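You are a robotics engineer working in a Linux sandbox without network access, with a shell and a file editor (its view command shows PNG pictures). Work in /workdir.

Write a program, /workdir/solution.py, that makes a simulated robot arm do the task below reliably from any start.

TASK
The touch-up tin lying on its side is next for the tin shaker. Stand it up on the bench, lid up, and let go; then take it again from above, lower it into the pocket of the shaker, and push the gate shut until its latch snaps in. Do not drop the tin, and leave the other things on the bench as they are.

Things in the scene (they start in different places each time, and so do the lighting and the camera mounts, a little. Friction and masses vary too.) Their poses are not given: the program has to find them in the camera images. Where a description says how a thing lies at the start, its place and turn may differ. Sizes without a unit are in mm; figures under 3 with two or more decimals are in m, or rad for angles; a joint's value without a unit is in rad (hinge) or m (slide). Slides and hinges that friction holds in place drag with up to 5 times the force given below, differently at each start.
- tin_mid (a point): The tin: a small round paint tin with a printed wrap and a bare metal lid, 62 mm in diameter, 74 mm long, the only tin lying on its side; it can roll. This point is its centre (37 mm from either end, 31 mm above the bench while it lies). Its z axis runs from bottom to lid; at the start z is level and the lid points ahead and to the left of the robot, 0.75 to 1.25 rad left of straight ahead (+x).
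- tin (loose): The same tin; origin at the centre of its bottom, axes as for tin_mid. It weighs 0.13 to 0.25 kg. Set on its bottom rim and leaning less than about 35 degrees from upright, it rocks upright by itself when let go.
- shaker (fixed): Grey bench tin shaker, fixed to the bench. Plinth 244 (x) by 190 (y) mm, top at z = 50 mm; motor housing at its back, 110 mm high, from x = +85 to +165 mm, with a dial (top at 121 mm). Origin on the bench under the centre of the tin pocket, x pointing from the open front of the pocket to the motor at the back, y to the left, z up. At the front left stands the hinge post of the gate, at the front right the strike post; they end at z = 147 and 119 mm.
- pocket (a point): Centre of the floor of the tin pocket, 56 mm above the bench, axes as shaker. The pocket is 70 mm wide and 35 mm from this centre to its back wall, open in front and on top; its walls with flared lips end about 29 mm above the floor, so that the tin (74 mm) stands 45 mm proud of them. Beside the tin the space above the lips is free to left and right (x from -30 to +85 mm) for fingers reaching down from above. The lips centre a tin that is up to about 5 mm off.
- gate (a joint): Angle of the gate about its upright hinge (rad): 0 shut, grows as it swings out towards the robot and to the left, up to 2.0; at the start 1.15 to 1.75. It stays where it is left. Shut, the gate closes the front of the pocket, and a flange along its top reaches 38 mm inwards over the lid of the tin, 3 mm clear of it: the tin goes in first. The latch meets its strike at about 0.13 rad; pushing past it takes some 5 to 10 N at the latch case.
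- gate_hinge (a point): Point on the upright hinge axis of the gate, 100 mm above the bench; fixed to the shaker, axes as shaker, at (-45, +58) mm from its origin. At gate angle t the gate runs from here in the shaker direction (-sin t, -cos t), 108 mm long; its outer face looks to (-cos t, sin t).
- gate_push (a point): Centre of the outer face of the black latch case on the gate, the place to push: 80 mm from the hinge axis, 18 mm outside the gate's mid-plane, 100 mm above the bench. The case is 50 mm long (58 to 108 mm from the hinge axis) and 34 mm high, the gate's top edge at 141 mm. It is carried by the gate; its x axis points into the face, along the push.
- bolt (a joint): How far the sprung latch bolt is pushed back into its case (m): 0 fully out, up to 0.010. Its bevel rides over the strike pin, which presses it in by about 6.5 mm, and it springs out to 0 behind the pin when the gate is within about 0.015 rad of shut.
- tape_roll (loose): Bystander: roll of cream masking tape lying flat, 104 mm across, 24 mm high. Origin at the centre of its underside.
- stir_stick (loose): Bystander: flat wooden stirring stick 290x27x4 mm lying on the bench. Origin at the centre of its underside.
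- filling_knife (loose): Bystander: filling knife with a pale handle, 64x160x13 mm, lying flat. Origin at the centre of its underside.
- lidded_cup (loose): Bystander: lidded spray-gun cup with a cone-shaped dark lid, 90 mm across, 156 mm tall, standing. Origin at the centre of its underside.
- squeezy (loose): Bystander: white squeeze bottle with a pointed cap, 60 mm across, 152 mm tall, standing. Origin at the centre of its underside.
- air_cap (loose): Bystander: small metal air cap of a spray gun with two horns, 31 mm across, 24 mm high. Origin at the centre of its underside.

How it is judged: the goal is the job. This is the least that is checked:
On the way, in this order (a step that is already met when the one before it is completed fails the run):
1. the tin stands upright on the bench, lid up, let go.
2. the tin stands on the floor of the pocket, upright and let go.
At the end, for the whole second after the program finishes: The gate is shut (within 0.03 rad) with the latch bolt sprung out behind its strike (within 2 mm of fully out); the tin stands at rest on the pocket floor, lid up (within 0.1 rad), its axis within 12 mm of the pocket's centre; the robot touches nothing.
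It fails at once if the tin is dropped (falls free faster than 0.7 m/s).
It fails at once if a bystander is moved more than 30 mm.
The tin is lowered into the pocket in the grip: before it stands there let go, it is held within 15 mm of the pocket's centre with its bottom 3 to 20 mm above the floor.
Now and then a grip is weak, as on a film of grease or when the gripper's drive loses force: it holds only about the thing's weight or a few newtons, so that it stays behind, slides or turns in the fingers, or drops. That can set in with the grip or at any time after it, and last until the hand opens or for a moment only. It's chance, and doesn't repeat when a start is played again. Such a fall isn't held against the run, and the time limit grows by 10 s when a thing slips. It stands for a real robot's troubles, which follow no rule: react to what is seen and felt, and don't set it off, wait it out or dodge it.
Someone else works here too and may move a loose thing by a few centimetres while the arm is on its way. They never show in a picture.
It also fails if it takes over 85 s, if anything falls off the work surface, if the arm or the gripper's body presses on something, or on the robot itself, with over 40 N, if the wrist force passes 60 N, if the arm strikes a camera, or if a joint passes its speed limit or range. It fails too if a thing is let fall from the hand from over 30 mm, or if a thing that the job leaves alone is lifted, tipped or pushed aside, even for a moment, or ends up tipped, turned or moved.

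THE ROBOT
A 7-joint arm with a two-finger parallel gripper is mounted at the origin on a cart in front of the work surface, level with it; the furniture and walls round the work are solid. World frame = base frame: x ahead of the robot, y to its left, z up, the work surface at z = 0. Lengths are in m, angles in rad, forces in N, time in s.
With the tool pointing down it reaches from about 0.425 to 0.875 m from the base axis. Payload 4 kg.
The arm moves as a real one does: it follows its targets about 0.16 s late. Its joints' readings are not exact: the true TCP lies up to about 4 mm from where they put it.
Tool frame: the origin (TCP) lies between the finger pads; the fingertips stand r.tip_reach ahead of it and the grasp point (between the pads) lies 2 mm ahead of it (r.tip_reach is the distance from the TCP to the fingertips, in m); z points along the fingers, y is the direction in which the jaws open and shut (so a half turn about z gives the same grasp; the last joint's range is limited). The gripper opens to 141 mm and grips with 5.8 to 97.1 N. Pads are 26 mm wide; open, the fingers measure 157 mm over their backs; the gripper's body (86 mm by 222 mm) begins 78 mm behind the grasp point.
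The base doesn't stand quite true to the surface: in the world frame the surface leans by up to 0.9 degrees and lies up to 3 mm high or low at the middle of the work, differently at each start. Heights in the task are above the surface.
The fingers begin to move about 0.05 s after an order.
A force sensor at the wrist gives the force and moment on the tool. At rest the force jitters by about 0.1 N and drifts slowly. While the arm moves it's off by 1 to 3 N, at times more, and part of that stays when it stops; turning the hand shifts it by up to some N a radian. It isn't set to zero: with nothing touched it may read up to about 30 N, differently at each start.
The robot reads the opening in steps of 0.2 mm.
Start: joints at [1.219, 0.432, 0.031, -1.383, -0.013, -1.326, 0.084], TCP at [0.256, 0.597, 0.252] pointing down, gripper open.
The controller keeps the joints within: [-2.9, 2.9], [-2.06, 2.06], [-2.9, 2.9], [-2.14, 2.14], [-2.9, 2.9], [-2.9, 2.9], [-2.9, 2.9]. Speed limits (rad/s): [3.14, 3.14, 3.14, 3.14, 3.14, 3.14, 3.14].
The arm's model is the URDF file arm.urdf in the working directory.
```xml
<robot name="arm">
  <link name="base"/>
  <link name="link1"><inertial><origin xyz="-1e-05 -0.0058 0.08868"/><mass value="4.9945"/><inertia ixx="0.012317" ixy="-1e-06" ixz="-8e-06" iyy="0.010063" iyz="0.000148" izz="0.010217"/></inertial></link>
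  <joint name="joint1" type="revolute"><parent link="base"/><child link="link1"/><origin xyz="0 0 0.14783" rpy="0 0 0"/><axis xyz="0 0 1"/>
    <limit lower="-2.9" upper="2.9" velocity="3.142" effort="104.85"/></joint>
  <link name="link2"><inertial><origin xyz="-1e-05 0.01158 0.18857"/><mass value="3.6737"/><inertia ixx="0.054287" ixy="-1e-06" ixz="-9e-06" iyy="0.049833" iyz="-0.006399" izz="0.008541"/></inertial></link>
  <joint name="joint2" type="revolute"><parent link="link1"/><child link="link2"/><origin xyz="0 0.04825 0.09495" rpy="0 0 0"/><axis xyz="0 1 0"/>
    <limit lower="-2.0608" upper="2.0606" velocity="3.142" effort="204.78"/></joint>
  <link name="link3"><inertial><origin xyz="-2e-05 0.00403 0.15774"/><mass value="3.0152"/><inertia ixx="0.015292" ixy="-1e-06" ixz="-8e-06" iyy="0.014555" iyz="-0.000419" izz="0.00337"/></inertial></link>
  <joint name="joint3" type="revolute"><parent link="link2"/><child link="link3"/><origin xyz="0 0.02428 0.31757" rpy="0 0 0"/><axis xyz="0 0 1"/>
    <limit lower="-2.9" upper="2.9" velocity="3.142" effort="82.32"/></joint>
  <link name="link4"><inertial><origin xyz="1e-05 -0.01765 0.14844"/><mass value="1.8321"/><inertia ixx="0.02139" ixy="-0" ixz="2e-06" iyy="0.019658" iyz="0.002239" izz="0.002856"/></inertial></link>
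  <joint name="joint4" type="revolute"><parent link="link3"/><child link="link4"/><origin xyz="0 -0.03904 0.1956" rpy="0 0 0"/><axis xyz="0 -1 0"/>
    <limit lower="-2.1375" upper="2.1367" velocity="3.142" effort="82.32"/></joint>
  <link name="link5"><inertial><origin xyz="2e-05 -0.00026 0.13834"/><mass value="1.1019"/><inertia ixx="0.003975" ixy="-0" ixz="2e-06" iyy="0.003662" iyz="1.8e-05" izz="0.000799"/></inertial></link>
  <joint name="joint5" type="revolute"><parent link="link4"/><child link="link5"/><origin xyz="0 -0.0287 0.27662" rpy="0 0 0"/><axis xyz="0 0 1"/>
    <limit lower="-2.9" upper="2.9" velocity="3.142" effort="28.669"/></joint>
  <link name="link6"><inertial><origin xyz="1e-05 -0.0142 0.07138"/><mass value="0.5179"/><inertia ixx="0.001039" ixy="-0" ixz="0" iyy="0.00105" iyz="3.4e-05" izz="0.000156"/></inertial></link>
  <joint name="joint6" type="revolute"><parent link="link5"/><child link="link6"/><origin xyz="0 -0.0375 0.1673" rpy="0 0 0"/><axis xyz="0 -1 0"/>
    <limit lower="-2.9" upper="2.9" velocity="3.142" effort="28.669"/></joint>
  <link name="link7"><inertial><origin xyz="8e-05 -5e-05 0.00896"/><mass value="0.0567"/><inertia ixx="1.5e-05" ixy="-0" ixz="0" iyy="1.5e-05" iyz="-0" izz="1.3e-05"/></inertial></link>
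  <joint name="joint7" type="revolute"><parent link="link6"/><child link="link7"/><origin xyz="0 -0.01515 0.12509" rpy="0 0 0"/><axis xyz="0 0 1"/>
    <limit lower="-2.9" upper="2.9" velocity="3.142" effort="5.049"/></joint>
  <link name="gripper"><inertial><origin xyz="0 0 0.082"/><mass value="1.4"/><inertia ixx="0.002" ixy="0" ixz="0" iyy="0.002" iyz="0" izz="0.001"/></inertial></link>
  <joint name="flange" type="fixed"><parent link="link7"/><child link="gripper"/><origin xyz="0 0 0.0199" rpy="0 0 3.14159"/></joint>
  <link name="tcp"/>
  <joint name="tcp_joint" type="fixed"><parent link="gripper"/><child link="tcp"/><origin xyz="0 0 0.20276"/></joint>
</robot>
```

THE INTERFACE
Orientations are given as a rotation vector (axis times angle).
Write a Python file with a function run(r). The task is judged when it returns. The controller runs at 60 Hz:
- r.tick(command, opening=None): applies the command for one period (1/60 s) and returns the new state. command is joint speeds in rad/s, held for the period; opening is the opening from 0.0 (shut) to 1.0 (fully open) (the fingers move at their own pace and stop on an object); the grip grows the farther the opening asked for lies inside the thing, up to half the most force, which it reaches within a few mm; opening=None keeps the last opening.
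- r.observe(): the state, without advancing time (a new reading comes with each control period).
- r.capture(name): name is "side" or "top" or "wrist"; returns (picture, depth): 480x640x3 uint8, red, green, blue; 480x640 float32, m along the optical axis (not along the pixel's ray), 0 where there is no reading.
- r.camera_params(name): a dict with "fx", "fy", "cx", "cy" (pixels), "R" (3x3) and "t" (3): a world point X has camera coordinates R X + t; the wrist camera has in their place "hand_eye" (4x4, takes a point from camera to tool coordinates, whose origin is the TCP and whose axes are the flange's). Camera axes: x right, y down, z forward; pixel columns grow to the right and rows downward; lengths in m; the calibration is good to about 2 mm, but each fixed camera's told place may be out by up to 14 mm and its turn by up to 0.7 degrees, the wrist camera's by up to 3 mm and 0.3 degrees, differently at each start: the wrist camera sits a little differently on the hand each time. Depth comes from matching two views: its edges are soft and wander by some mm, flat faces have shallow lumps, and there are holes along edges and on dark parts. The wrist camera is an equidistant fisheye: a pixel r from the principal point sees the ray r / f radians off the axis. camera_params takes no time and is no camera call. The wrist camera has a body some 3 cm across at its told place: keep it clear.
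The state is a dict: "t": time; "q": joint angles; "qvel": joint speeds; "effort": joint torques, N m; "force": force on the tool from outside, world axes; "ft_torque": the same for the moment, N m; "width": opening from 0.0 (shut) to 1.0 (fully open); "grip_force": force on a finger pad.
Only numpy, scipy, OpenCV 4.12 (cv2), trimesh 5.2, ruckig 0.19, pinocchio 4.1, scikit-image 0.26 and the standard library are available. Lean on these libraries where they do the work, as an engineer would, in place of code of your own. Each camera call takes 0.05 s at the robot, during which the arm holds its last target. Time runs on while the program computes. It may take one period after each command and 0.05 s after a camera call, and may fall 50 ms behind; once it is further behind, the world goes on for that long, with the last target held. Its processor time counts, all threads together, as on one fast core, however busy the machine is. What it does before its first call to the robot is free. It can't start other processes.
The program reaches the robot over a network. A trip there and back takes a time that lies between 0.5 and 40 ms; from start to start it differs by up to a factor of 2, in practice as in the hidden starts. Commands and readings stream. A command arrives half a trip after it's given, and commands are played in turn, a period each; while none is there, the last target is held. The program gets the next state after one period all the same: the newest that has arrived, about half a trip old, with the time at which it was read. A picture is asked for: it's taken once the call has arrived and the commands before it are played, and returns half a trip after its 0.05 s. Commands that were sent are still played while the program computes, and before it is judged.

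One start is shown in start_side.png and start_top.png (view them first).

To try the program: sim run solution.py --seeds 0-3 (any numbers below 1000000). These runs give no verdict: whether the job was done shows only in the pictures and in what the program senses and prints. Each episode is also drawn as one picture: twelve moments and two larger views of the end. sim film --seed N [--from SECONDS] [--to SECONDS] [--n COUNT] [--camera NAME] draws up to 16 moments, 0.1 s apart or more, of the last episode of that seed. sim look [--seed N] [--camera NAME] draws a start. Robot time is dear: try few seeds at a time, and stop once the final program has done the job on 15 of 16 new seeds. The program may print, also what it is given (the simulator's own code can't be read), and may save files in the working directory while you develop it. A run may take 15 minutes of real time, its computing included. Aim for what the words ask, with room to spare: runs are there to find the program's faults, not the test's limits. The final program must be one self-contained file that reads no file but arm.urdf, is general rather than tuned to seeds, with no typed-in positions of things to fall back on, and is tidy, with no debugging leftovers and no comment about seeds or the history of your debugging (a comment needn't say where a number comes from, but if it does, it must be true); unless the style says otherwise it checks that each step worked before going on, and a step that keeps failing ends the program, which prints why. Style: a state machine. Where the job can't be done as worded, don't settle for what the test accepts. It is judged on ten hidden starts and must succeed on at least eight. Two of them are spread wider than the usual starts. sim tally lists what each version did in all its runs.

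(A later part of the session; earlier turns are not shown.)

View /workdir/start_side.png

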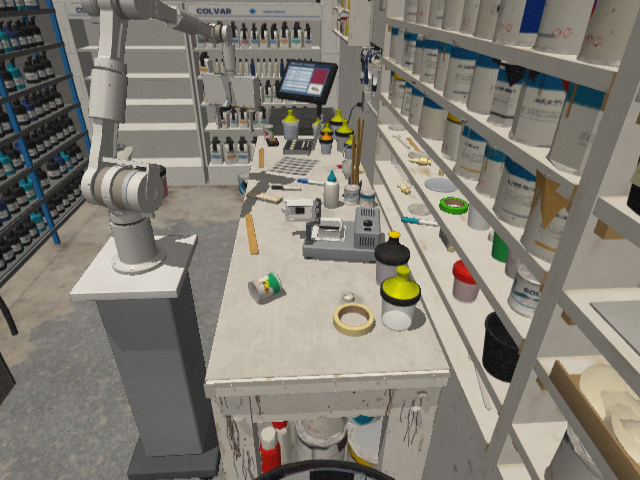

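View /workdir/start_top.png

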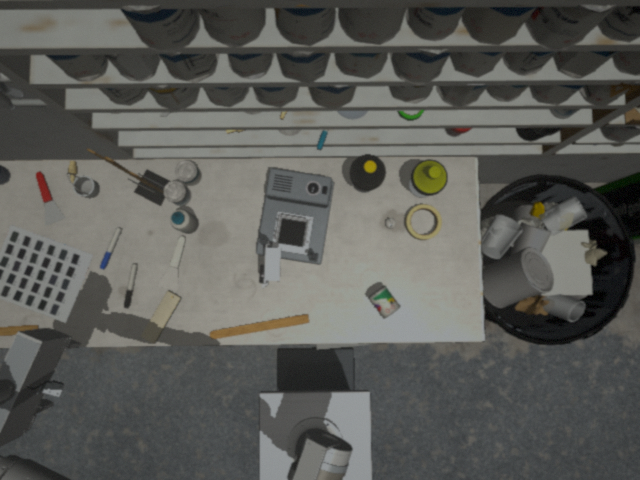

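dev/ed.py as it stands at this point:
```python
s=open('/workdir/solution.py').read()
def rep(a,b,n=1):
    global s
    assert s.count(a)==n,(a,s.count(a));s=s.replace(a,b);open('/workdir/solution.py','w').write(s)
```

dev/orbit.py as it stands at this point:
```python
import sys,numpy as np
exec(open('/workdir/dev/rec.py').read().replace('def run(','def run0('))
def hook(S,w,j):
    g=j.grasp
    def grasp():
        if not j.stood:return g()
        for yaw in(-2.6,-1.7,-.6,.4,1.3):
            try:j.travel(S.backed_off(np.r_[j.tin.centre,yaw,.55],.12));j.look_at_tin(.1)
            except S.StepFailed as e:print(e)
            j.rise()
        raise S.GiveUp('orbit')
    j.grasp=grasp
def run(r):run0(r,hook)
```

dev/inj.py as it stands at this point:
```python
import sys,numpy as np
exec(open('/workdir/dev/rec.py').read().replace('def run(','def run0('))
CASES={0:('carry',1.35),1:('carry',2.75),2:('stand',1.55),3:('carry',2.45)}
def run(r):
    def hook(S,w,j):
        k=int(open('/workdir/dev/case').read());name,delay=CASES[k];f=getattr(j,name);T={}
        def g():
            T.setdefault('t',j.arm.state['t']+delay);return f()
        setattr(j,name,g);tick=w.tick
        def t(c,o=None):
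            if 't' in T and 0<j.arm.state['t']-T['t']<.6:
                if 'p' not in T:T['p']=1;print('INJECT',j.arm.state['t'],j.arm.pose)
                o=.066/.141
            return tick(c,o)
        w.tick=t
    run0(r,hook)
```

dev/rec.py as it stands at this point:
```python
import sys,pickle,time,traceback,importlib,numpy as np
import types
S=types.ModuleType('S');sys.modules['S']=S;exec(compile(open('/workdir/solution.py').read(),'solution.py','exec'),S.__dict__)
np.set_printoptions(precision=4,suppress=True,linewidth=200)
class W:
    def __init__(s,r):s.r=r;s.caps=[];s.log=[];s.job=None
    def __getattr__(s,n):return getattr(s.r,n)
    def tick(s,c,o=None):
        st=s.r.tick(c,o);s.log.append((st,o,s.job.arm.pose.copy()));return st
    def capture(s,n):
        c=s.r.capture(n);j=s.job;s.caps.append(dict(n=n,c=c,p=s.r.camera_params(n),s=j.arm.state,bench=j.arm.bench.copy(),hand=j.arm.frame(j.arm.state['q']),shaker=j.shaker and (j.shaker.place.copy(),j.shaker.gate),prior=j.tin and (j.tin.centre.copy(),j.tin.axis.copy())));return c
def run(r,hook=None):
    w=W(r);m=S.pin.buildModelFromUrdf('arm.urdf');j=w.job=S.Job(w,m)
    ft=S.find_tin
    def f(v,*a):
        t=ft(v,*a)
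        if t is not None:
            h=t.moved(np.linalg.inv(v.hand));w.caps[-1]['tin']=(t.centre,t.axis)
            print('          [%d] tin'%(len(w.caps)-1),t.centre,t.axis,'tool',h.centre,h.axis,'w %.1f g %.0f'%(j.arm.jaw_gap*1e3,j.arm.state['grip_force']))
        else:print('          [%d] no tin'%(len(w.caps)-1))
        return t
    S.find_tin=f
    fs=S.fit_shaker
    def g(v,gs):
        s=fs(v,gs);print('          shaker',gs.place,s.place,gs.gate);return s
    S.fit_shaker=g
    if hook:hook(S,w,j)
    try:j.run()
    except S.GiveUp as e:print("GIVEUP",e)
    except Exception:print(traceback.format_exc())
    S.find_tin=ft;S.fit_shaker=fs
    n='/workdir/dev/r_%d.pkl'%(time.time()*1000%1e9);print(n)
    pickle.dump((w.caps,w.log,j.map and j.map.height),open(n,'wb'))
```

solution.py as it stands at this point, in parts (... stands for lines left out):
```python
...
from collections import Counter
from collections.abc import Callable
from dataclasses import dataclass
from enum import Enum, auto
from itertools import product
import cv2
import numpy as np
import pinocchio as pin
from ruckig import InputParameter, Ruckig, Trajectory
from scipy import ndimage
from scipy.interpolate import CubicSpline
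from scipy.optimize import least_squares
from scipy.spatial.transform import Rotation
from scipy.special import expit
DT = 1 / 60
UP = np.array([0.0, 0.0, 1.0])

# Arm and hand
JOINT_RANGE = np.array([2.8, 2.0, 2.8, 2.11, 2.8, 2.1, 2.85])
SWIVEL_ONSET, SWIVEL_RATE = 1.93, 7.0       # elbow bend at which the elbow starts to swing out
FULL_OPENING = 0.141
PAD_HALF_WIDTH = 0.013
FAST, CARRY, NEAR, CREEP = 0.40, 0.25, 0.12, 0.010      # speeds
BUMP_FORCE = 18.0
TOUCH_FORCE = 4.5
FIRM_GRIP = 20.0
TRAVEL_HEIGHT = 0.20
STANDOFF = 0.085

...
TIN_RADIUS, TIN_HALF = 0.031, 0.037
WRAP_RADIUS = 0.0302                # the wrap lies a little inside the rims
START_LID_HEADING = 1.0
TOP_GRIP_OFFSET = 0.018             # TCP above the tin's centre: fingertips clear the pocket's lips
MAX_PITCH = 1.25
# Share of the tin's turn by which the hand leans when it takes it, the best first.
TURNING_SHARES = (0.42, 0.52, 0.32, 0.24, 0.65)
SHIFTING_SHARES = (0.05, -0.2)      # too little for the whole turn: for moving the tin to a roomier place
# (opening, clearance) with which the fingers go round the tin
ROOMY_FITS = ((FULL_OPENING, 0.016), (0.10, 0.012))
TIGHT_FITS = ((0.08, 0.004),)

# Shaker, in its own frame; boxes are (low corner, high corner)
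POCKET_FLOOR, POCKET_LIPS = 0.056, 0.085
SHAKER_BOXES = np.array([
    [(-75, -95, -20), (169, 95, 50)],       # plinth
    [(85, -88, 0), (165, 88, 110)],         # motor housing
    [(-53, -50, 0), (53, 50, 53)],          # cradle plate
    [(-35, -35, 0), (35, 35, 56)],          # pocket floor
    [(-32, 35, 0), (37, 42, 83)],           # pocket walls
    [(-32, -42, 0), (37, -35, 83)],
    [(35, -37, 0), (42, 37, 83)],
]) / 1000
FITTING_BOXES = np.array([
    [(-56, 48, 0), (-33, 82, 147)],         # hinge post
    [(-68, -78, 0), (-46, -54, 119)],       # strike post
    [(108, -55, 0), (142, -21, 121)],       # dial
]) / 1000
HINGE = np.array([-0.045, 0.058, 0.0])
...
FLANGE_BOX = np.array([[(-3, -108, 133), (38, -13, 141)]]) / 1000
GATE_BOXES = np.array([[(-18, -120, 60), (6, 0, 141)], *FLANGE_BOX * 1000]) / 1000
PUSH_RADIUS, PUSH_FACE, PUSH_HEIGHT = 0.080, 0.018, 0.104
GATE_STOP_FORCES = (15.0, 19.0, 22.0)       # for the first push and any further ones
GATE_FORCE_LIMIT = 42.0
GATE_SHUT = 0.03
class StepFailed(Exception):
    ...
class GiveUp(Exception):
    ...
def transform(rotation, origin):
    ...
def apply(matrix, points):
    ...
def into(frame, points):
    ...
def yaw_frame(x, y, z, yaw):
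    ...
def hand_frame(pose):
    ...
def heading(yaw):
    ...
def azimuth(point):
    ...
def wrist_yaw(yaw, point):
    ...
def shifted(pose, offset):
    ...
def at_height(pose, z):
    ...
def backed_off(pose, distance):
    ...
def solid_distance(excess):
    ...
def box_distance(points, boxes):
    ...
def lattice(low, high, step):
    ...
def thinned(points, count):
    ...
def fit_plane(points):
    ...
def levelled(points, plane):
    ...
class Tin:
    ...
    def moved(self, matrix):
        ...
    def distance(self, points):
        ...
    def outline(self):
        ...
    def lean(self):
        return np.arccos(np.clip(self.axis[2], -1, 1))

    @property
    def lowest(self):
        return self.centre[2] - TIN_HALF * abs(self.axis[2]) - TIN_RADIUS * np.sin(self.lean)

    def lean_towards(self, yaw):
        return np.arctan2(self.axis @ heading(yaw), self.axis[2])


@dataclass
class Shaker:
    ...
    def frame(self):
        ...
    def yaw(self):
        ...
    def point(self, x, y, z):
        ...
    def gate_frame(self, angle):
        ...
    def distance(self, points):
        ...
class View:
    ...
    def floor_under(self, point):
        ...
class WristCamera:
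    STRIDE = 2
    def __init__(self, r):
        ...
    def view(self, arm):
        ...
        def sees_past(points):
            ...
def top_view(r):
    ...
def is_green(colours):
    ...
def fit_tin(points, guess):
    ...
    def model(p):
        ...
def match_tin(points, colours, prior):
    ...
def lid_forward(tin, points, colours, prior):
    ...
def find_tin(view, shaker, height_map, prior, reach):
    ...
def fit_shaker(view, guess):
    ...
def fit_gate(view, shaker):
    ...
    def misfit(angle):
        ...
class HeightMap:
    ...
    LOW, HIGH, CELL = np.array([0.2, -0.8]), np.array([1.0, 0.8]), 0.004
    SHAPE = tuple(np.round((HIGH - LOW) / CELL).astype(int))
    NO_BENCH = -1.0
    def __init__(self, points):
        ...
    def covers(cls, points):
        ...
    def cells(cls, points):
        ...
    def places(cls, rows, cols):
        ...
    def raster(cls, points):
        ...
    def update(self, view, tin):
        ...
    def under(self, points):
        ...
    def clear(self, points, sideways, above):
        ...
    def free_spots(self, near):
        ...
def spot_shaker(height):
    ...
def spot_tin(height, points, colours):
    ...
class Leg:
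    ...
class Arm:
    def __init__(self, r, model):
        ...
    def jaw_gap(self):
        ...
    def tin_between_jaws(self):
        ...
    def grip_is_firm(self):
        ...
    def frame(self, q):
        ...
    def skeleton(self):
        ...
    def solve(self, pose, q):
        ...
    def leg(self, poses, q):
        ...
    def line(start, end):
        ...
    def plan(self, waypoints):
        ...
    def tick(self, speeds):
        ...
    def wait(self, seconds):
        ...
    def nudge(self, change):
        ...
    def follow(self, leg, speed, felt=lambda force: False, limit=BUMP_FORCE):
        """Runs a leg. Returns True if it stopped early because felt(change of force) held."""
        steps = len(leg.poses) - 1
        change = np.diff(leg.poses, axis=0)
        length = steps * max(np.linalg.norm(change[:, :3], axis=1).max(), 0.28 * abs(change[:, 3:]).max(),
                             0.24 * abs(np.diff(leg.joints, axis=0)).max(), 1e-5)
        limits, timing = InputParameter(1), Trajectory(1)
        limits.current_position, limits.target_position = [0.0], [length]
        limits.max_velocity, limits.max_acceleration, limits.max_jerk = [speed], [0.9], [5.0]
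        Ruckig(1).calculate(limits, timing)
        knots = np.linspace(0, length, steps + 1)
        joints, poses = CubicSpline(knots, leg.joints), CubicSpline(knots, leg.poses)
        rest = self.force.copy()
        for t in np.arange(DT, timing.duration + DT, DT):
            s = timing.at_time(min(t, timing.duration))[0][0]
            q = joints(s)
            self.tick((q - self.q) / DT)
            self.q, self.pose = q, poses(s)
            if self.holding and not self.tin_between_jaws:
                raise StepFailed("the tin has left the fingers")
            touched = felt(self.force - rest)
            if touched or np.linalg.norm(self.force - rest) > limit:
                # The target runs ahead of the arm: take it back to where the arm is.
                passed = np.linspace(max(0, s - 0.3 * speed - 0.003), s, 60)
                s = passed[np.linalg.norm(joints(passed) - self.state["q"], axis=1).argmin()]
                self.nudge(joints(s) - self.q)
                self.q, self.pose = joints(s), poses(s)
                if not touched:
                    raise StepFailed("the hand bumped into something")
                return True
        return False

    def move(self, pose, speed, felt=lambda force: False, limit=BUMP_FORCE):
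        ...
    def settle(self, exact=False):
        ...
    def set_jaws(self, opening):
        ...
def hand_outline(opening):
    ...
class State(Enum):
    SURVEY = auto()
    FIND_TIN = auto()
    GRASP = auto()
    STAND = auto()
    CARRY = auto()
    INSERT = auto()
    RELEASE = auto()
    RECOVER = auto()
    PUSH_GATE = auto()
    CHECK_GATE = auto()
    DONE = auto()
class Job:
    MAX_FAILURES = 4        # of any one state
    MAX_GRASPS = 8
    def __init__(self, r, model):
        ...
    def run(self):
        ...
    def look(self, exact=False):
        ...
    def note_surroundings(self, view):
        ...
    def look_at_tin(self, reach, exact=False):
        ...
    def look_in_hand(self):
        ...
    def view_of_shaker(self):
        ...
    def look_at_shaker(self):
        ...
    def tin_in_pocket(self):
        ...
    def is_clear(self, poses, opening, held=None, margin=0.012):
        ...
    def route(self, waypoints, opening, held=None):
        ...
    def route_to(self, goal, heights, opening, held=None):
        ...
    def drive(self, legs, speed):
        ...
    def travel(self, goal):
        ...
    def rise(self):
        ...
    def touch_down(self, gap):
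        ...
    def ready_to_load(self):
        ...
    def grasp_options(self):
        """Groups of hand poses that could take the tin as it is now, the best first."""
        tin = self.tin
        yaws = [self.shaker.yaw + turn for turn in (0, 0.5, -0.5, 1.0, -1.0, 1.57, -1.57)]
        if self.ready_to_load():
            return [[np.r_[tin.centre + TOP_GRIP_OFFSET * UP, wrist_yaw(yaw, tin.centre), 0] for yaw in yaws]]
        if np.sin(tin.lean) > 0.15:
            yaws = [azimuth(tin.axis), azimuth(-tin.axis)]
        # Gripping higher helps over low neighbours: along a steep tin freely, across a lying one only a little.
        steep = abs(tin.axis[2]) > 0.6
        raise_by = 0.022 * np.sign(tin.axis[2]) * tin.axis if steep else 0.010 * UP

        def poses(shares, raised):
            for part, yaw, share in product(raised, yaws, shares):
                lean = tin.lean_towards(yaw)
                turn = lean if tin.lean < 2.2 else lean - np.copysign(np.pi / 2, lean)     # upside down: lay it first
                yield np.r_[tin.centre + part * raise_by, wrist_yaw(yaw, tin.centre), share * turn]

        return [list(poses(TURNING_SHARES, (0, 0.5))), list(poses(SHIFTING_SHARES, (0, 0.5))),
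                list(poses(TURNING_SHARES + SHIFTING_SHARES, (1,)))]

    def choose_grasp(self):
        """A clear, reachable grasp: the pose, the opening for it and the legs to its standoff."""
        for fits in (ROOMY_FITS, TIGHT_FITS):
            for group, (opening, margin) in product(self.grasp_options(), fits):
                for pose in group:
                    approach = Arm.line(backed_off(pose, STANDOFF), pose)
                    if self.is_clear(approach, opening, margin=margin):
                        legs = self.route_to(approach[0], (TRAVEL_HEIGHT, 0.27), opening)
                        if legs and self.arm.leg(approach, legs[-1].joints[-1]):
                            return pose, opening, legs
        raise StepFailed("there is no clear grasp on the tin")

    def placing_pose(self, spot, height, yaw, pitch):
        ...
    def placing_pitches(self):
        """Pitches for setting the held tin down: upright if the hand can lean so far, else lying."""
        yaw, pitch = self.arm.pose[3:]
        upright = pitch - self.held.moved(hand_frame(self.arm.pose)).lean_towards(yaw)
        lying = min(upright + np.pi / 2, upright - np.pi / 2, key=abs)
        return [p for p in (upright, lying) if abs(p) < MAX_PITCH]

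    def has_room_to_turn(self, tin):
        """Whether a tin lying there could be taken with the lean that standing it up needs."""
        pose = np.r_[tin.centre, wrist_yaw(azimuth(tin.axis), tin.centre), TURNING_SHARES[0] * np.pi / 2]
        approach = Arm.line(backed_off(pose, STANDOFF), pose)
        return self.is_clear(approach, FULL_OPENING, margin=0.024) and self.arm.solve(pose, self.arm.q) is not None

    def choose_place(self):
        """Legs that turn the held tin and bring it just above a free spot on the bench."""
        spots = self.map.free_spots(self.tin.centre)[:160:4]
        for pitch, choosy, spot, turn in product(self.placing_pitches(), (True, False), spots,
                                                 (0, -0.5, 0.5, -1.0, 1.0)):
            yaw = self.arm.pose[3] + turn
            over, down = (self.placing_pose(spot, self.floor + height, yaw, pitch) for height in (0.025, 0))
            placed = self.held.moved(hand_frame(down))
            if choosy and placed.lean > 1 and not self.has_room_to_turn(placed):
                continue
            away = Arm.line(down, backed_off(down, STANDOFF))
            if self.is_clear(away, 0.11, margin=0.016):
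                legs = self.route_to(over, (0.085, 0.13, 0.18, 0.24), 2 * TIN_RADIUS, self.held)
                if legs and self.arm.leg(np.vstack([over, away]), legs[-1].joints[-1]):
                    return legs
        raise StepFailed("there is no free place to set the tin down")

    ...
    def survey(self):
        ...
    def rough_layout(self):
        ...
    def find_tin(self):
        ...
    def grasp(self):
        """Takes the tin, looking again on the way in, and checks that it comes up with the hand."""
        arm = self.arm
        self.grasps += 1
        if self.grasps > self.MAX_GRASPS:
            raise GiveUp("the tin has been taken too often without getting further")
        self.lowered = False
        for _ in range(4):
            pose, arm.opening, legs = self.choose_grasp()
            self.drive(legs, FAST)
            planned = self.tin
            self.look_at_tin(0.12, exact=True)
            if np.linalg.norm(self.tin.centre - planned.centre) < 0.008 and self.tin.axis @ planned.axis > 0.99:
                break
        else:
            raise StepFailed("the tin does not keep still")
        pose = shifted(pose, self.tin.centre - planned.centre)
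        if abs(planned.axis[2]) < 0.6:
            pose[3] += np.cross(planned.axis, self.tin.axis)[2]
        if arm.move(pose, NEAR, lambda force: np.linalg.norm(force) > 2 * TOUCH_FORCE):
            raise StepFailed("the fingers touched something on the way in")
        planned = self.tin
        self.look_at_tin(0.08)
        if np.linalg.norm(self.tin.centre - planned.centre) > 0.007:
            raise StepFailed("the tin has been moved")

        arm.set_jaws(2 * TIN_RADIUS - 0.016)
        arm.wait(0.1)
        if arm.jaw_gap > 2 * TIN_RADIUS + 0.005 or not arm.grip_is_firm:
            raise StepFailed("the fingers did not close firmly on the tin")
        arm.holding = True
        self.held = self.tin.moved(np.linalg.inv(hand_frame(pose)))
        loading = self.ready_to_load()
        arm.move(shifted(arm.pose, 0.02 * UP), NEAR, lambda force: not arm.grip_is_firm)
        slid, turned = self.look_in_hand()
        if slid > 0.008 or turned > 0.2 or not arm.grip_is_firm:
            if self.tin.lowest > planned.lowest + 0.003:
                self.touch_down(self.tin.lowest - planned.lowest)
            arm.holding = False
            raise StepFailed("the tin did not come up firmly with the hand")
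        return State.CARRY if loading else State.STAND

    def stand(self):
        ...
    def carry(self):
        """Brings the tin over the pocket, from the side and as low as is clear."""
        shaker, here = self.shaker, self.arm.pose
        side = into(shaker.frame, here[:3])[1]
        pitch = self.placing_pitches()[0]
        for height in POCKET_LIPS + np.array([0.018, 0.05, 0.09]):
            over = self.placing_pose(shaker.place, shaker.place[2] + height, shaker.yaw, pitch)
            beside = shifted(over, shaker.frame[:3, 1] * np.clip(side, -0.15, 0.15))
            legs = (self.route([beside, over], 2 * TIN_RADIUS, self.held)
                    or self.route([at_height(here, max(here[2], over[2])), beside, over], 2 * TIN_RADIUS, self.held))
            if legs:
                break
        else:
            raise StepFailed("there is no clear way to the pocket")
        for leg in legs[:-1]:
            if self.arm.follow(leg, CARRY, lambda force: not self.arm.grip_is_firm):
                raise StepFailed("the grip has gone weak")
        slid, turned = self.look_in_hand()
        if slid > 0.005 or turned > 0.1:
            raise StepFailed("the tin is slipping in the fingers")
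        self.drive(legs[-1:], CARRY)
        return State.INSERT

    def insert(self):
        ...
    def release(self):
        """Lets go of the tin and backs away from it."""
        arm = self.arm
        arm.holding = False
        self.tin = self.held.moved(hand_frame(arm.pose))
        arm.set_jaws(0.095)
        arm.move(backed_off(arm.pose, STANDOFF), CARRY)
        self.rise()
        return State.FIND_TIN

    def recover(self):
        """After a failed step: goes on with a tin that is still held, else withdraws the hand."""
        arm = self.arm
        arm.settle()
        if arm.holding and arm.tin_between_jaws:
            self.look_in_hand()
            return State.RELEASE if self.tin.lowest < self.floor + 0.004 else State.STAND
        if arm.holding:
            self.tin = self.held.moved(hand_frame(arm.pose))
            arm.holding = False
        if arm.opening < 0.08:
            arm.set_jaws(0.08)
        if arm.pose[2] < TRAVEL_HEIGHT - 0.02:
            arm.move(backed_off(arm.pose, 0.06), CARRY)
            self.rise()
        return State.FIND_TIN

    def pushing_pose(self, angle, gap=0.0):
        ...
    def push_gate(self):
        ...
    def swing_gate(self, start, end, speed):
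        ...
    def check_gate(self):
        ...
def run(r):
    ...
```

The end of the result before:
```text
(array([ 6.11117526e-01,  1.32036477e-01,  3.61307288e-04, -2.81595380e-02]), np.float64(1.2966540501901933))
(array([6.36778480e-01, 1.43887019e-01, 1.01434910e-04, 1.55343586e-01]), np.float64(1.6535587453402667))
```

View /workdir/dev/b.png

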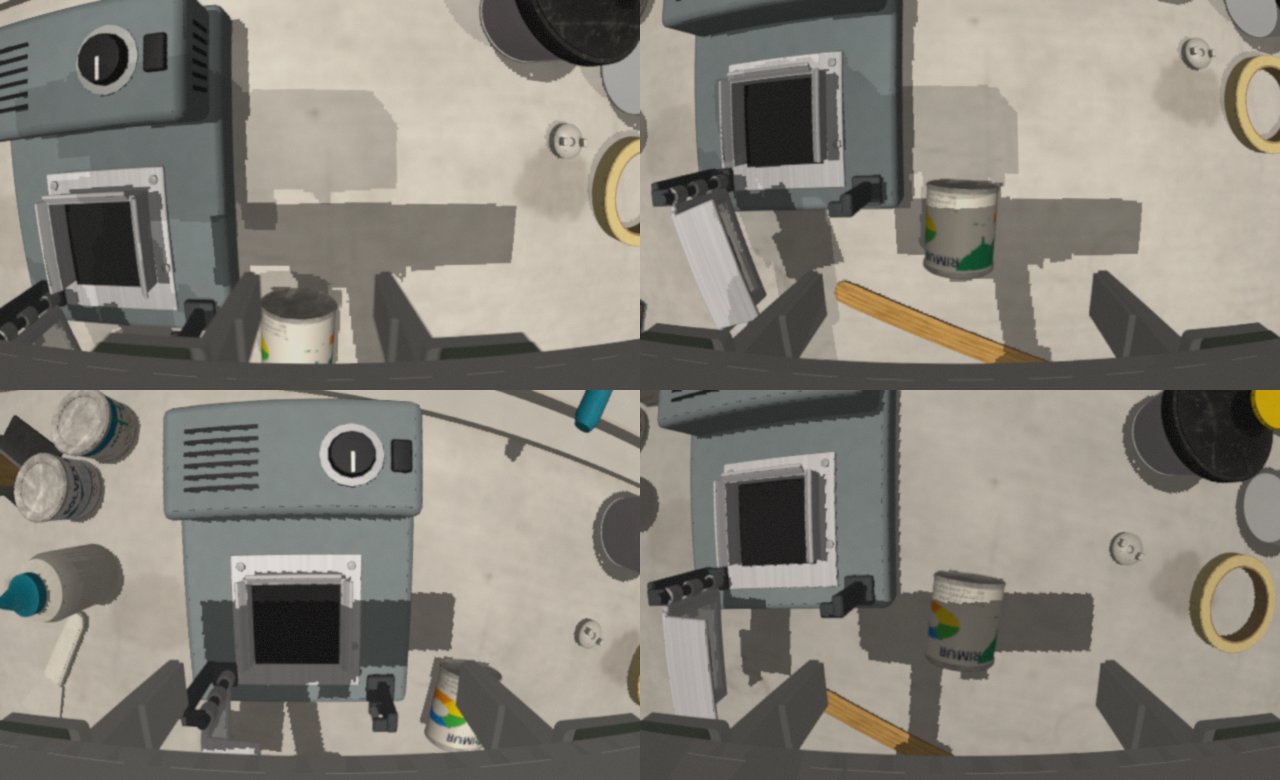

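```bash
cd /workdir; python - <<'E'
import sys;sys.path.insert(0,'dev');from ed import rep
import ed
rep('''        return [list(poses(TURNING_SHARES, (0, 0.5))), list(poses(SHIFTING_SHARES, (0, 0.5))),
''','''        by_its_ends = [np.r_[tin.centre + height * UP, wrist_yaw(yaw + np.pi / 2, tin.centre), pitch]
                       for height, pitch, yaw in product((0.008, 0.02), (0, 0.4, -0.4), yaws) if abs(tin.axis[2]) < 0.4]
        return [list(poses(TURNING_SHARES, (0, 0.5))), list(poses(SHIFTING_SHARES, (0, 0.5))), by_its_ends,
''')
rep('''    def lean_towards(self, yaw):''','''    def width_for(self, yaw):
        """Its width between the jaws of a hand at that yaw: across it, or from end to end."""
        return 2 * TIN_HALF if abs(self.axis @ heading(yaw + np.pi / 2)) > 0.7 else 2 * TIN_RADIUS

    def lean_towards(self, yaw):''')
rep('''                    if self.is_clear(approach, opening, margin=margin):
''','''                    if opening > self.tin.width_for(pose[3]) + 0.015 and self.is_clear(approach, opening, margin=margin):
''')
rep("TIGHT_FITS = ((0.08, 0.004),)","TIGHT_FITS = ((0.08, 0.004), (0.092, 0.004))")
rep('''        arm.set_jaws(2 * TIN_RADIUS - 0.016)
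''','''        width = self.tin.width_for(pose[3])
        arm.set_jaws(2 * TIN_RADIUS - 0.016)
''')
rep("if arm.jaw_gap > 2 * TIN_RADIUS + 0.005 or","if abs(arm.jaw_gap - width) > 0.005 or")
rep('''        yaw, pitch = self.arm.pose[3:]
        upright = pitch - self.held.moved(hand_frame(self.arm.pose)).lean_towards(yaw)
''','''        yaw, pitch = self.arm.pose[3:]
        tin = self.held.moved(hand_frame(self.arm.pose))
        if tin.width_for(yaw) > 2 * TIN_RADIUS:
            return [pitch]
        upright = pitch - tin.lean_towards(yaw)
''')
rep("0.18, 0.24), 2 * TIN_RADIUS, self.held)","0.18, 0.24), self.arm.jaw_gap, self.held)")
rep('''            legs = (self.route([beside, over], 2 * TIN_RADIUS, self.held)
                    or self.route([at_height(here, max(here[2], over[2])), beside, over], 2 * TIN_RADIUS, self.held))
''','''            up = at_height(here, max(here[2], over[2]))
            legs = self.route([beside, over], gap, self.held) or self.route([up, beside, over], gap, self.held)
''')
rep("shaker, here = self.shaker, self.arm.pose","shaker, here, gap = self.shaker, self.arm.pose, self.arm.jaw_gap")
rep("(0, -0.5, 0.5, -1.0, 1.0)):","(0, -0.5, 0.5, -1.0, 1.0, -1.6, 1.6, -2.2, 2.2)):")
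rep('''        approach = Arm.line(backed_off(pose, STANDOFF), pose)
        return self.is_clear(approach, FULL_OPENING, margin=0.024) and self.arm.solve(pose, self.arm.q) is not None
''','''        return (self.is_clear(Arm.line(backed_off(pose, STANDOFF), pose), FULL_OPENING, margin=0.024)
                and self.arm.plan([at_height(pose, TRAVEL_HEIGHT), pose]) is not None)
''')
rep('''        arm.set_jaws(0.095)
        arm.move(backed_off(arm.pose, STANDOFF), CARRY)
        self.rise()
''','''        arm.set_jaws(arm.jaw_gap + 0.033)
        arm.move(backed_off(arm.pose, STANDOFF), CARRY)
''')
rep('''            arm.set_jaws(0.08)
''','''            arm.set_jaws(max(0.08, arm.jaw_gap + 0.016))
''')
rep("FAST, CARRY, NEAR, CREEP = 0.40, 0.25, 0.12, 0.010 ","FAST, CARRY, NEAR, CREEP = 0.48, 0.30, 0.14, 0.010 ")
rep("[speed], [0.9], [5.0]","[speed], [1.1], [6.0]")
E
for c in 0 1; do echo $c > dev/case; sim run dev/inj.py --seeds 4$c | grep -v 'shaker \[' | cut -c1-150 | awk 'NR<3||/INJECT/{p=1} NR==3{p=0} p'; done
```

```text
seed 40: stopped at 81.54 s: the program stopped with an error, or used up its computing time (81.54 s, 3.85 s of it while the program computed)
  peaks (forces smoothed over 0.04 s; joint_speed as a share of its limit): {'wrist_N': 27.87, 'joint_speed': 0.64}
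    INJECT 26.3417 [ 0.6061 -0.0192  0.1578 -0.0307  0.0109]
              [12] tin [ 0.6042 -0.0165  0.0388] [-0.059   0.0206  0.998 ] tool [-0.0004 -0.002   0.119 ] [-0.07   -0.019  -0.9974] w 65.7 g 0
             CARRY failed: the tin has left the fingers
     26.6 s  RECOVER
     28.1 s  FIND_TIN
              [13] tin [0.5173 0.012  0.0314] [-0.958   0.2866  0.0002] tool [-0.0874 -0.0257  0.1684] [-0.9666 -0.2562  0.0008] w 140.9 g 0
     28.8 s  GRASP
              [14] tin [0.5199 0.0123 0.0312] [-0.9596  0.2813 -0.0021] tool [ 0.0017 -0.003   0.0925] [0.0045 1.     0.001 ] w 141.1 g 0
              [15] tin [0.5198 0.0121 0.0318] [-0.9574  0.2888  0.003 ] tool [ 0.0041 -0.0008  0.0061] [-0.0106  0.9999  0.0014] w 141.1 g 0
              [16] tin [0.5201 0.0133 0.0509] [-0.9607  0.2775 -0.0034] tool [ 0.001  -0.0011  0.007 ] [0.007  1.     0.0029] w 74.1 g 49
     33.9 s  STAND
              [17] tin [ 0.5014 -0.0578  0.0568] [-0.7532 -0.6578 -0.0049] tool [ 0.0009 -0.0006  0.0071] [0.005  1.     0.0023] w 74.1 g 49
     38.7 s  RELEASE
     40.0 s  FIND_TIN
              [18] tin [ 0.5005 -0.0585  0.0306] [-0.7611 -0.6485  0.0105] tool [-0.0007  0.0026  0.169 ] [-0.7431  0.6691 -0.0105] w 141.1 g 0
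     41.3 s  GRASP
              [19] tin [ 0.5042 -0.0568  0.032 ] [-0.7614 -0.6482 -0.0079] tool [-0.0046 -0.0013  0.0865] [ 0.7984 -0.0004 -0.6021] w 141.1 g 0
              [20] tin [ 0.5042 -0.0575  0.0331] [-0.7597 -0.6498 -0.0253] tool [ 0.0004 -0.0027 -0.0017] [ 0.8084  0.001  -0.5887] w 141.1 g 0
              [21] tin [ 0.5057 -0.0564  0.0526] [-0.7622 -0.6472 -0.0129] tool [-0.0025 -0.0009  0.0001] [ 0.8013 -0.0002 -0.5982] w 61.6 g 49
     48.2 s  STAND
              [22] tin [ 0.4416 -0.1374  0.0628] [-0.0025 -0.0005  1.    ] tool [-0.0028 -0.0009  0.0001] [ 0.8017  0.0029 -0.5977] w 61.6 g 49
     54.8 s  RELEASE
     56.1 s  FIND_TIN
              [23] tin [ 0.4387 -0.1338  0.0358] [0.0004 0.0047 1.    ] tool [-0.0022 -0.0035  0.1638] [ 0.0008 -0.0057 -1.    ] w 141.1 g 0
     59.4 s  GRASP
              [24] tin [ 0.4392 -0.1345  0.0361] [-0.007  -0.0013  1.    ] tool [0.0002 0.0004 0.1027] [-0.0063  0.0016 -1.    ] w 141.1 g 0
              [25] tin [ 0.439  -0.1334  0.0366] [-0.0117 -0.0022  0.9999] tool [ 0.0003 -0.0012  0.0174] [-0.0118  0.0025 -0.9999] w 141.1 g 0
              [26] tin [ 0.4385 -0.1333  0.0557] [-0.0082  0.0008  1.    ] tool [ 0.0003 -0.0013  0.0172] [-0.0089 -0.0005 -1.    ] w 61.6 g 49
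     63.6 s  CARRY
              [27] tin [ 0.6056 -0.0172  0.14  ] [-0.0034  0.0012  1.    ] tool [ 0.0003 -0.0015  0.0174] [-0.0126 -0.0019 -0.9999] w 61.6 g 49
     66.3 s  INSERT
              [28] tin [0.6105 0.1323 0.1396] [-0.0004  0.0002  1.    ] tool [ 0.0003 -0.0016  0.0173] [-0.0102  0.0005 -0.9999] w 61.6 g 49
              [29] tin [0.6104 0.1312 0.0933] [-0.008   0.0041  1.    ] tool [ 0.0005 -0.0011  0.0173] [-0.0204 -0.0033 -0.9998] w 61.6 g 49
     69.6 s  RELEASE
     71.0 s  FIND_TIN
              [30] tin [0.6103 0.1306 0.0931] [-0.0059  0.0051  1.    ] tool [-0.0017  0.0006  0.1071] [-0.0057 -0.0059 -1.    ] w 140.7 g 0
     71.5 s  PUSH_GATE
     80.7 s  CHECK_GATE
             gate at -0.004 rad
     81.5 s  Done: the tin is in the shaker and the gate is latched.
    /workdir/dev/r_224031723.pkl
seed 40 drawn, picture: /workdir/pics/film_41_40.png
1 run
seed 41: stopped at 85.00 s: out of time (85.0 s, 3.38 s of it while the program computed)
  peaks (forces smoothed over 0.04 s; joint_speed as a share of its limit): {'wrist_N': 11.89, 'joint_speed': 0.64}; upsets: ['tin was moved 15 mm at 
    INJECT 27.7083 [ 0.6592 -0.0019  0.1582  0.1571  0.0095]
             CARRY failed: the tin has left the fingers
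     28.5 s  RECOVER
     30.0 s  FIND_TIN
              [13] no tin
              [14] tin [ 0.5736 -0.0222  0.0312] [-1.      0.0006  0.0062] tool [-0.0873  0.1535  0.327 ] [-0.988  -0.1546 -0.0039] w 141.1 g 0
     32.0 s  GRASP
              [15] tin [ 0.5714 -0.0212  0.0301] [-0.9994 -0.0332  0.0097] tool [-0.0026  0.0013  0.0919] [ 0.0367  0.9993 -0.0074] w 141.1 g 0
              [16] tin [ 0.5719 -0.0212  0.0303] [-0.9992 -0.0399  0.004 ] tool [-0.0002 -0.0003  0.0079] [ 0.007   1.     -0.0044] w 141.1 g 0
              [17] tin [ 0.5703 -0.0208  0.0493] [-0.9995 -0.0323  0.0014] tool [-0.0006  0.0007  0.0076] [-0.0003  1.     -0.0011] w 74.1 g 49
     37.8 s  STAND
              [18] tin [ 0.5427 -0.0574  0.0561] [-0.8586 -0.5126  0.0001] tool [-0.0006  0.0005  0.0076] [0.0023 1.     0.0007] w 74.1 g 49
     41.1 s  RELEASE
     42.4 s  FIND_TIN
              [19] tin [ 0.5441 -0.057   0.0293] [-0.8644 -0.5028  0.006 ] tool [ 0.0018 -0.0003  0.1701] [-0.9319  0.3628 -0.0054] w 141.1 g 0
     44.0 s  GRASP
              [20] tin [ 0.5397 -0.0539  0.0283] [-0.8595 -0.511  -0.0133] tool [0.0027 0.0038 0.0837] [ 0.7996 -0.008  -0.6005] w 141.1 g 0
              [21] tin [ 0.5399 -0.0546  0.029 ] [-0.8624 -0.5053 -0.0297] tool [-0.     -0.001  -0.0002] [ 0.8091  0.0069 -0.5876] w 141.1 g 0
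              [22] tin [ 0.5382 -0.0528  0.0482] [-0.8593 -0.5113 -0.0153] tool [ 0.0004  0.0013 -0.0008] [ 0.8011  0.0003 -0.5985] w 61.8 g 49
     52.4 s  STAND
              [23] tin [ 0.4831 -0.1574  0.0592] [0.001  0.0004 1.    ] tool [ 0.0002  0.0011 -0.0006] [ 0.7996 -0.0013 -0.6005] w 61.8 g 49
     59.5 s  RELEASE
     60.8 s  FIND_TIN
              [24] tin [ 0.483  -0.1576  0.0337] [ 0.0062 -0.0047  1.    ] tool [0.0008 0.0011 0.1666] [ 0.0054  0.0049 -1.    ] w 141.1 g 0
     64.0 s  GRASP
              [25] tin [ 0.4844 -0.1586  0.034 ] [-0.0041 -0.0018  1.    ] tool [0.0006 0.0013 0.1032] [-0.0037  0.0014 -1.    ] w 141.1 g 0
              [26] tin [ 0.4844 -0.1575  0.0343] [-0.0097 -0.0068  0.9999] tool [ 0.     -0.0006  0.018 ] [-0.0106  0.005  -0.9999] w 141.1 g 0
              [27] tin [ 0.4844 -0.1588  0.0536] [-0.0047 -0.0058  1.    ] tool [0.0001 0.0007 0.0177] [-0.0056  0.0047 -1.    ] w 61.6 g 49
     68.1 s  CARRY
              [28] tin [ 0.66   -0.0063  0.14  ] [-0.0037 -0.0065  1.    ] tool [0.0001 0.001  0.018 ] [-0.0104  0.0062 -0.9999] w 61.6 g 49
     71.0 s  INSERT
              [29] tin [0.6368 0.1412 0.1389] [ 0.002  -0.0048  1.    ] tool [0.0002 0.0011 0.0179] [-0.0069  0.0058 -1.    ] w 61.6 g 49
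              [30] tin [0.6363 0.1447 0.093 ] [-0.0069 -0.008   0.9999] tool [0.0003 0.0011 0.0178] [-0.0168  0.0068 -0.9998] w 61.6 g 49
     75.3 s  RELEASE
     76.7 s  FIND_TIN
              [31] tin [0.6361 0.1443 0.093 ] [-0.0033 -0.0001  1.    ] tool [-0.0009  0.0005  0.1072] [-0.0039 -0.0019 -1.    ] w 140.4 g 0
     77.3 s  PUSH_GATE
seed 41 drawn, picture: /workdir/pics/film_42_41.png
1 run
```

```bash
cd /workdir; ls -l dev/r_224031723.pkl; python -c "
import pickle;pickle.load(open('dev/r_224031723.pkl','rb'))" 2>&1 | tail -1; rm dev/r_*.pkl
sed -i "s/pickle.dump((w.caps,/pickle.dump((w.caps[-18:],/" dev/rec.py
cat > dev/inj2.py <<'E'
import sys,numpy as np
exec(open('/workdir/dev/rec.py').read().replace('def run(','def run0('))
def run(r):
    def hook(S,w,j):
        Y=float(open('/workdir/dev/case').read());T={};tick=w.tick
        def t(c,o=None):
            a=j.arm
            if 't' not in T and a.holding and j.stood and S.into(j.shaker.frame,a.pose[:3])[1]>Y:
                T['t']=a.state['t'];print('INJECT',a.state['t'],a.pose)
            if 't' in T and a.state['t']-T['t']<.5:o=.066/.141
            return tick(c,o)
        w.tick=t
    run0(r,hook)
E
s=50; for y in -0.10 -0.04; do echo $y > dev/case; s=$((s+1)); sim run dev/inj2.py --seeds $s | grep -v 'shaker \[' | cut -c1-150 | awk 'NR<3||/INJECT/{p=1} NR==3{p=0} p'; done
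```

```text
-rw-r--r-- 1 agent agent 67108864 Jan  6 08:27 dev/r_224031723.pkl
_pickle.UnpicklingError: pickle data was truncated
seed 51: stopped at 85.00 s: out of time (85.0 s, 3.69 s of it while the program computed)
  peaks (forces smoothed over 0.04 s; joint_speed as a share of its limit): {'wrist_N': 25.91, 'joint_speed': 0.64}
    INJECT 26.8333 [0.6298 0.0283 0.1578 0.1959 0.0067]
     27.4 s  INSERT
              [13] no tin
             INSERT failed: the tin has left the fingers
     27.6 s  RECOVER
     29.2 s  FIND_TIN
              [14] no tin
              [15] tin [ 0.6096 -0.0898  0.0306] [ 0.2943 -0.9556  0.0109] tool [-0.0416  0.2103  0.327 ] [ 0.1035  0.9946 -0.0119] w 141.1 g 0
     31.2 s  GRASP
              [16] tin [ 0.6092 -0.0916  0.0306] [ 0.2747 -0.9615  0.0101] tool [ 0.0013 -0.0005  0.0827] [ 0.9958  0.0173 -0.0895] w 141.1 g 0
              [17] tin [ 0.6087 -0.0899  0.0311] [ 0.2773 -0.9608  0.0032] tool [-0.0021 -0.0001 -0.0001] [ 0.9967 -0.0033 -0.0809] w 141.1 g 0
              [18] tin [ 0.6078 -0.09    0.0501] [ 0.2782 -0.9605  0.0069] tool [-0.002   0.     -0.0005] [ 0.9963 -0.0052 -0.0857] w 61.6 g 49
     36.9 s  STAND
              [19] tin [ 0.5236 -0.0788  0.0565] [ 0.2779 -0.9606  0.0012] tool [-0.002   0.     -0.0005] [ 0.9964 -0.0042 -0.085 ] w 61.6 g 49
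     40.1 s  RELEASE
     41.4 s  FIND_TIN
              [20] tin [ 0.5246 -0.0781  0.0307] [ 0.2763 -0.9611  0.005 ] tool [ 0.0019 -0.0012  0.1688] [ 0.085   0.9964 -0.0054] w 141.1 g 0
     43.1 s  GRASP
              [21] tin [ 0.5232 -0.0766  0.0304] [ 0.2726 -0.9621  0.0048] tool [-0.0012  0.001   0.087 ] [ 0.7897  0.0053 -0.6134] w 141.1 g 0
              [22] tin [ 0.5231 -0.0763  0.0319] [ 0.2774 -0.9605 -0.021 ] tool [-0.0029 -0.0009  0.0002] [ 0.8045 -0.0095 -0.5939] w 141.1 g 0
              [23] tin [ 0.5223 -0.0761  0.0506] [ 0.2738 -0.9618 -0.0076] tool [-0.0012 -0.     -0.0006] [ 0.7956 -0.0023 -0.6058] w 61.6 g 49
     48.3 s  STAND
              [24] tin [ 0.5217 -0.0782  0.0623] [-0.0048 -0.0013  1.    ] tool [-0.0014 -0.0005 -0.0007] [ 0.793  -0.0022 -0.6092] w 61.6 g 49
     59.1 s  RELEASE
     60.4 s  FIND_TIN
              [25] tin [ 0.5225 -0.0831  0.0361] [-0.0069  0.0019  1.    ] tool [0.0016 0.0023 0.1637] [-0.0073 -0.0034 -1.    ] w 141.1 g 0
     63.2 s  GRASP
              [26] tin [ 0.521  -0.0826  0.0365] [-0.0041 -0.0045  1.    ] tool [ 0.0005 -0.0005  0.1018] [-0.0071 -0.0007 -1.    ] w 141.1 g 0
              [27] tin [ 0.521  -0.0823  0.0365] [-0.0074 -0.0097  0.9999] tool [0.0005 0.0001 0.0182] [-0.0124  0.002  -0.9999] w 141.1 g 0
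              [28] tin [ 0.5201 -0.0818  0.0557] [-0.0037 -0.0097  0.9999] tool [ 0.0004 -0.0006  0.0179] [-0.0098  0.0041 -0.9999] w 61.6 g 49
     68.3 s  CARRY
              [29] tin [ 0.639  -0.0204  0.1407] [ 0.0013 -0.0036  1.    ] tool [ 0.0004 -0.0005  0.018 ] [-0.0092  0.0038 -1.    ] w 61.6 g 49
     71.2 s  INSERT
              [30] tin [0.6101 0.1261 0.1396] [ 0.0045 -0.0061  1.    ] tool [ 0.0004 -0.0009  0.018 ] [-0.0087  0.006  -0.9999] w 61.6 g 49
              [31] tin [0.6104 0.1255 0.0925] [-0.0037 -0.0039  1.    ] tool [ 0.0004 -0.0005  0.0178] [-0.0145  0.0036 -0.9999] w 61.6 g 49
     75.3 s  RELEASE
     76.8 s  FIND_TIN
              [32] tin [0.6104 0.1258 0.0925] [-0.0048  0.005   1.    ] tool [-0.0008 -0.0001  0.108 ] [-0.0037 -0.0068 -1.    ] w 140.7 g 0
     77.4 s  PUSH_GATE
seed 51 drawn, picture: /workdir/pics/film_43_51.png
1 run
seed 52: ran (35.27 s, 2.61 s of it while the program computed)
  peaks (forces smoothed over 0.04 s; joint_speed as a share of its limit): {'wrist_N': 9.72, 'joint_speed': 0.63}
    INJECT 28.175 [ 0.606   0.0808  0.1573 -0.2522  0.0075]
     28.5 s  INSERT
              [13] tin [0.615  0.1299 0.1033] [0.2148 0.8086 0.5477] tool [-0.0023 -0.0096  0.0533] [ 0.0036 -0.8368 -0.5476] w 63.7 g 0
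             INSERT failed: the tin has turned in the fingers
     28.8 s  RECOVER
     30.4 s  FIND_TIN
              [14] tin [0.6149 0.1278 0.1017] [0.2153 0.808  0.5485] tool [0.0005 0.0029 0.0987] [ 0.0098 -0.8364 -0.548 ] w 140.9 g 0
     31.2 s  GRASP
             GRASP failed: there is no clear grasp on the tin
     31.2 s  RECOVER
     31.6 s  FIND_TIN
              [15] tin [0.615  0.128  0.1019] [0.2169 0.8083 0.5473] tool [ 0.0007 -0.0007  0.0962] [ 0.0063 -0.8362 -0.5484] w 141.1 g 0
     32.1 s  GRASP
             GRASP failed: there is no clear grasp on the tin
     32.1 s  RECOVER
     32.5 s  FIND_TIN
              [16] tin [0.6148 0.1279 0.1018] [0.2209 0.8085 0.5455] tool [ 0.0005 -0.0003  0.0969] [ 0.0113 -0.8377 -0.546 ] w 141.1 g 0
     32.9 s  GRASP
             GRASP failed: there is no clear grasp on the tin
     32.9 s  RECOVER
     33.3 s  FIND_TIN
              [17] tin [0.6148 0.128  0.1017] [0.2196 0.8081 0.5466] tool [ 0.0004 -0.0003  0.0975] [ 0.0105 -0.8372 -0.5468] w 141.1 g 0
     33.7 s  GRASP
             GRASP failed: there is no clear grasp on the tin
    GIVEUP GRASP keeps failing (there is no clear grasp on the tin)
    /workdir/dev/r_224367784.pkl
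seed 52 drawn, picture: /workdir/pics/film_44_52.png
1 run
```

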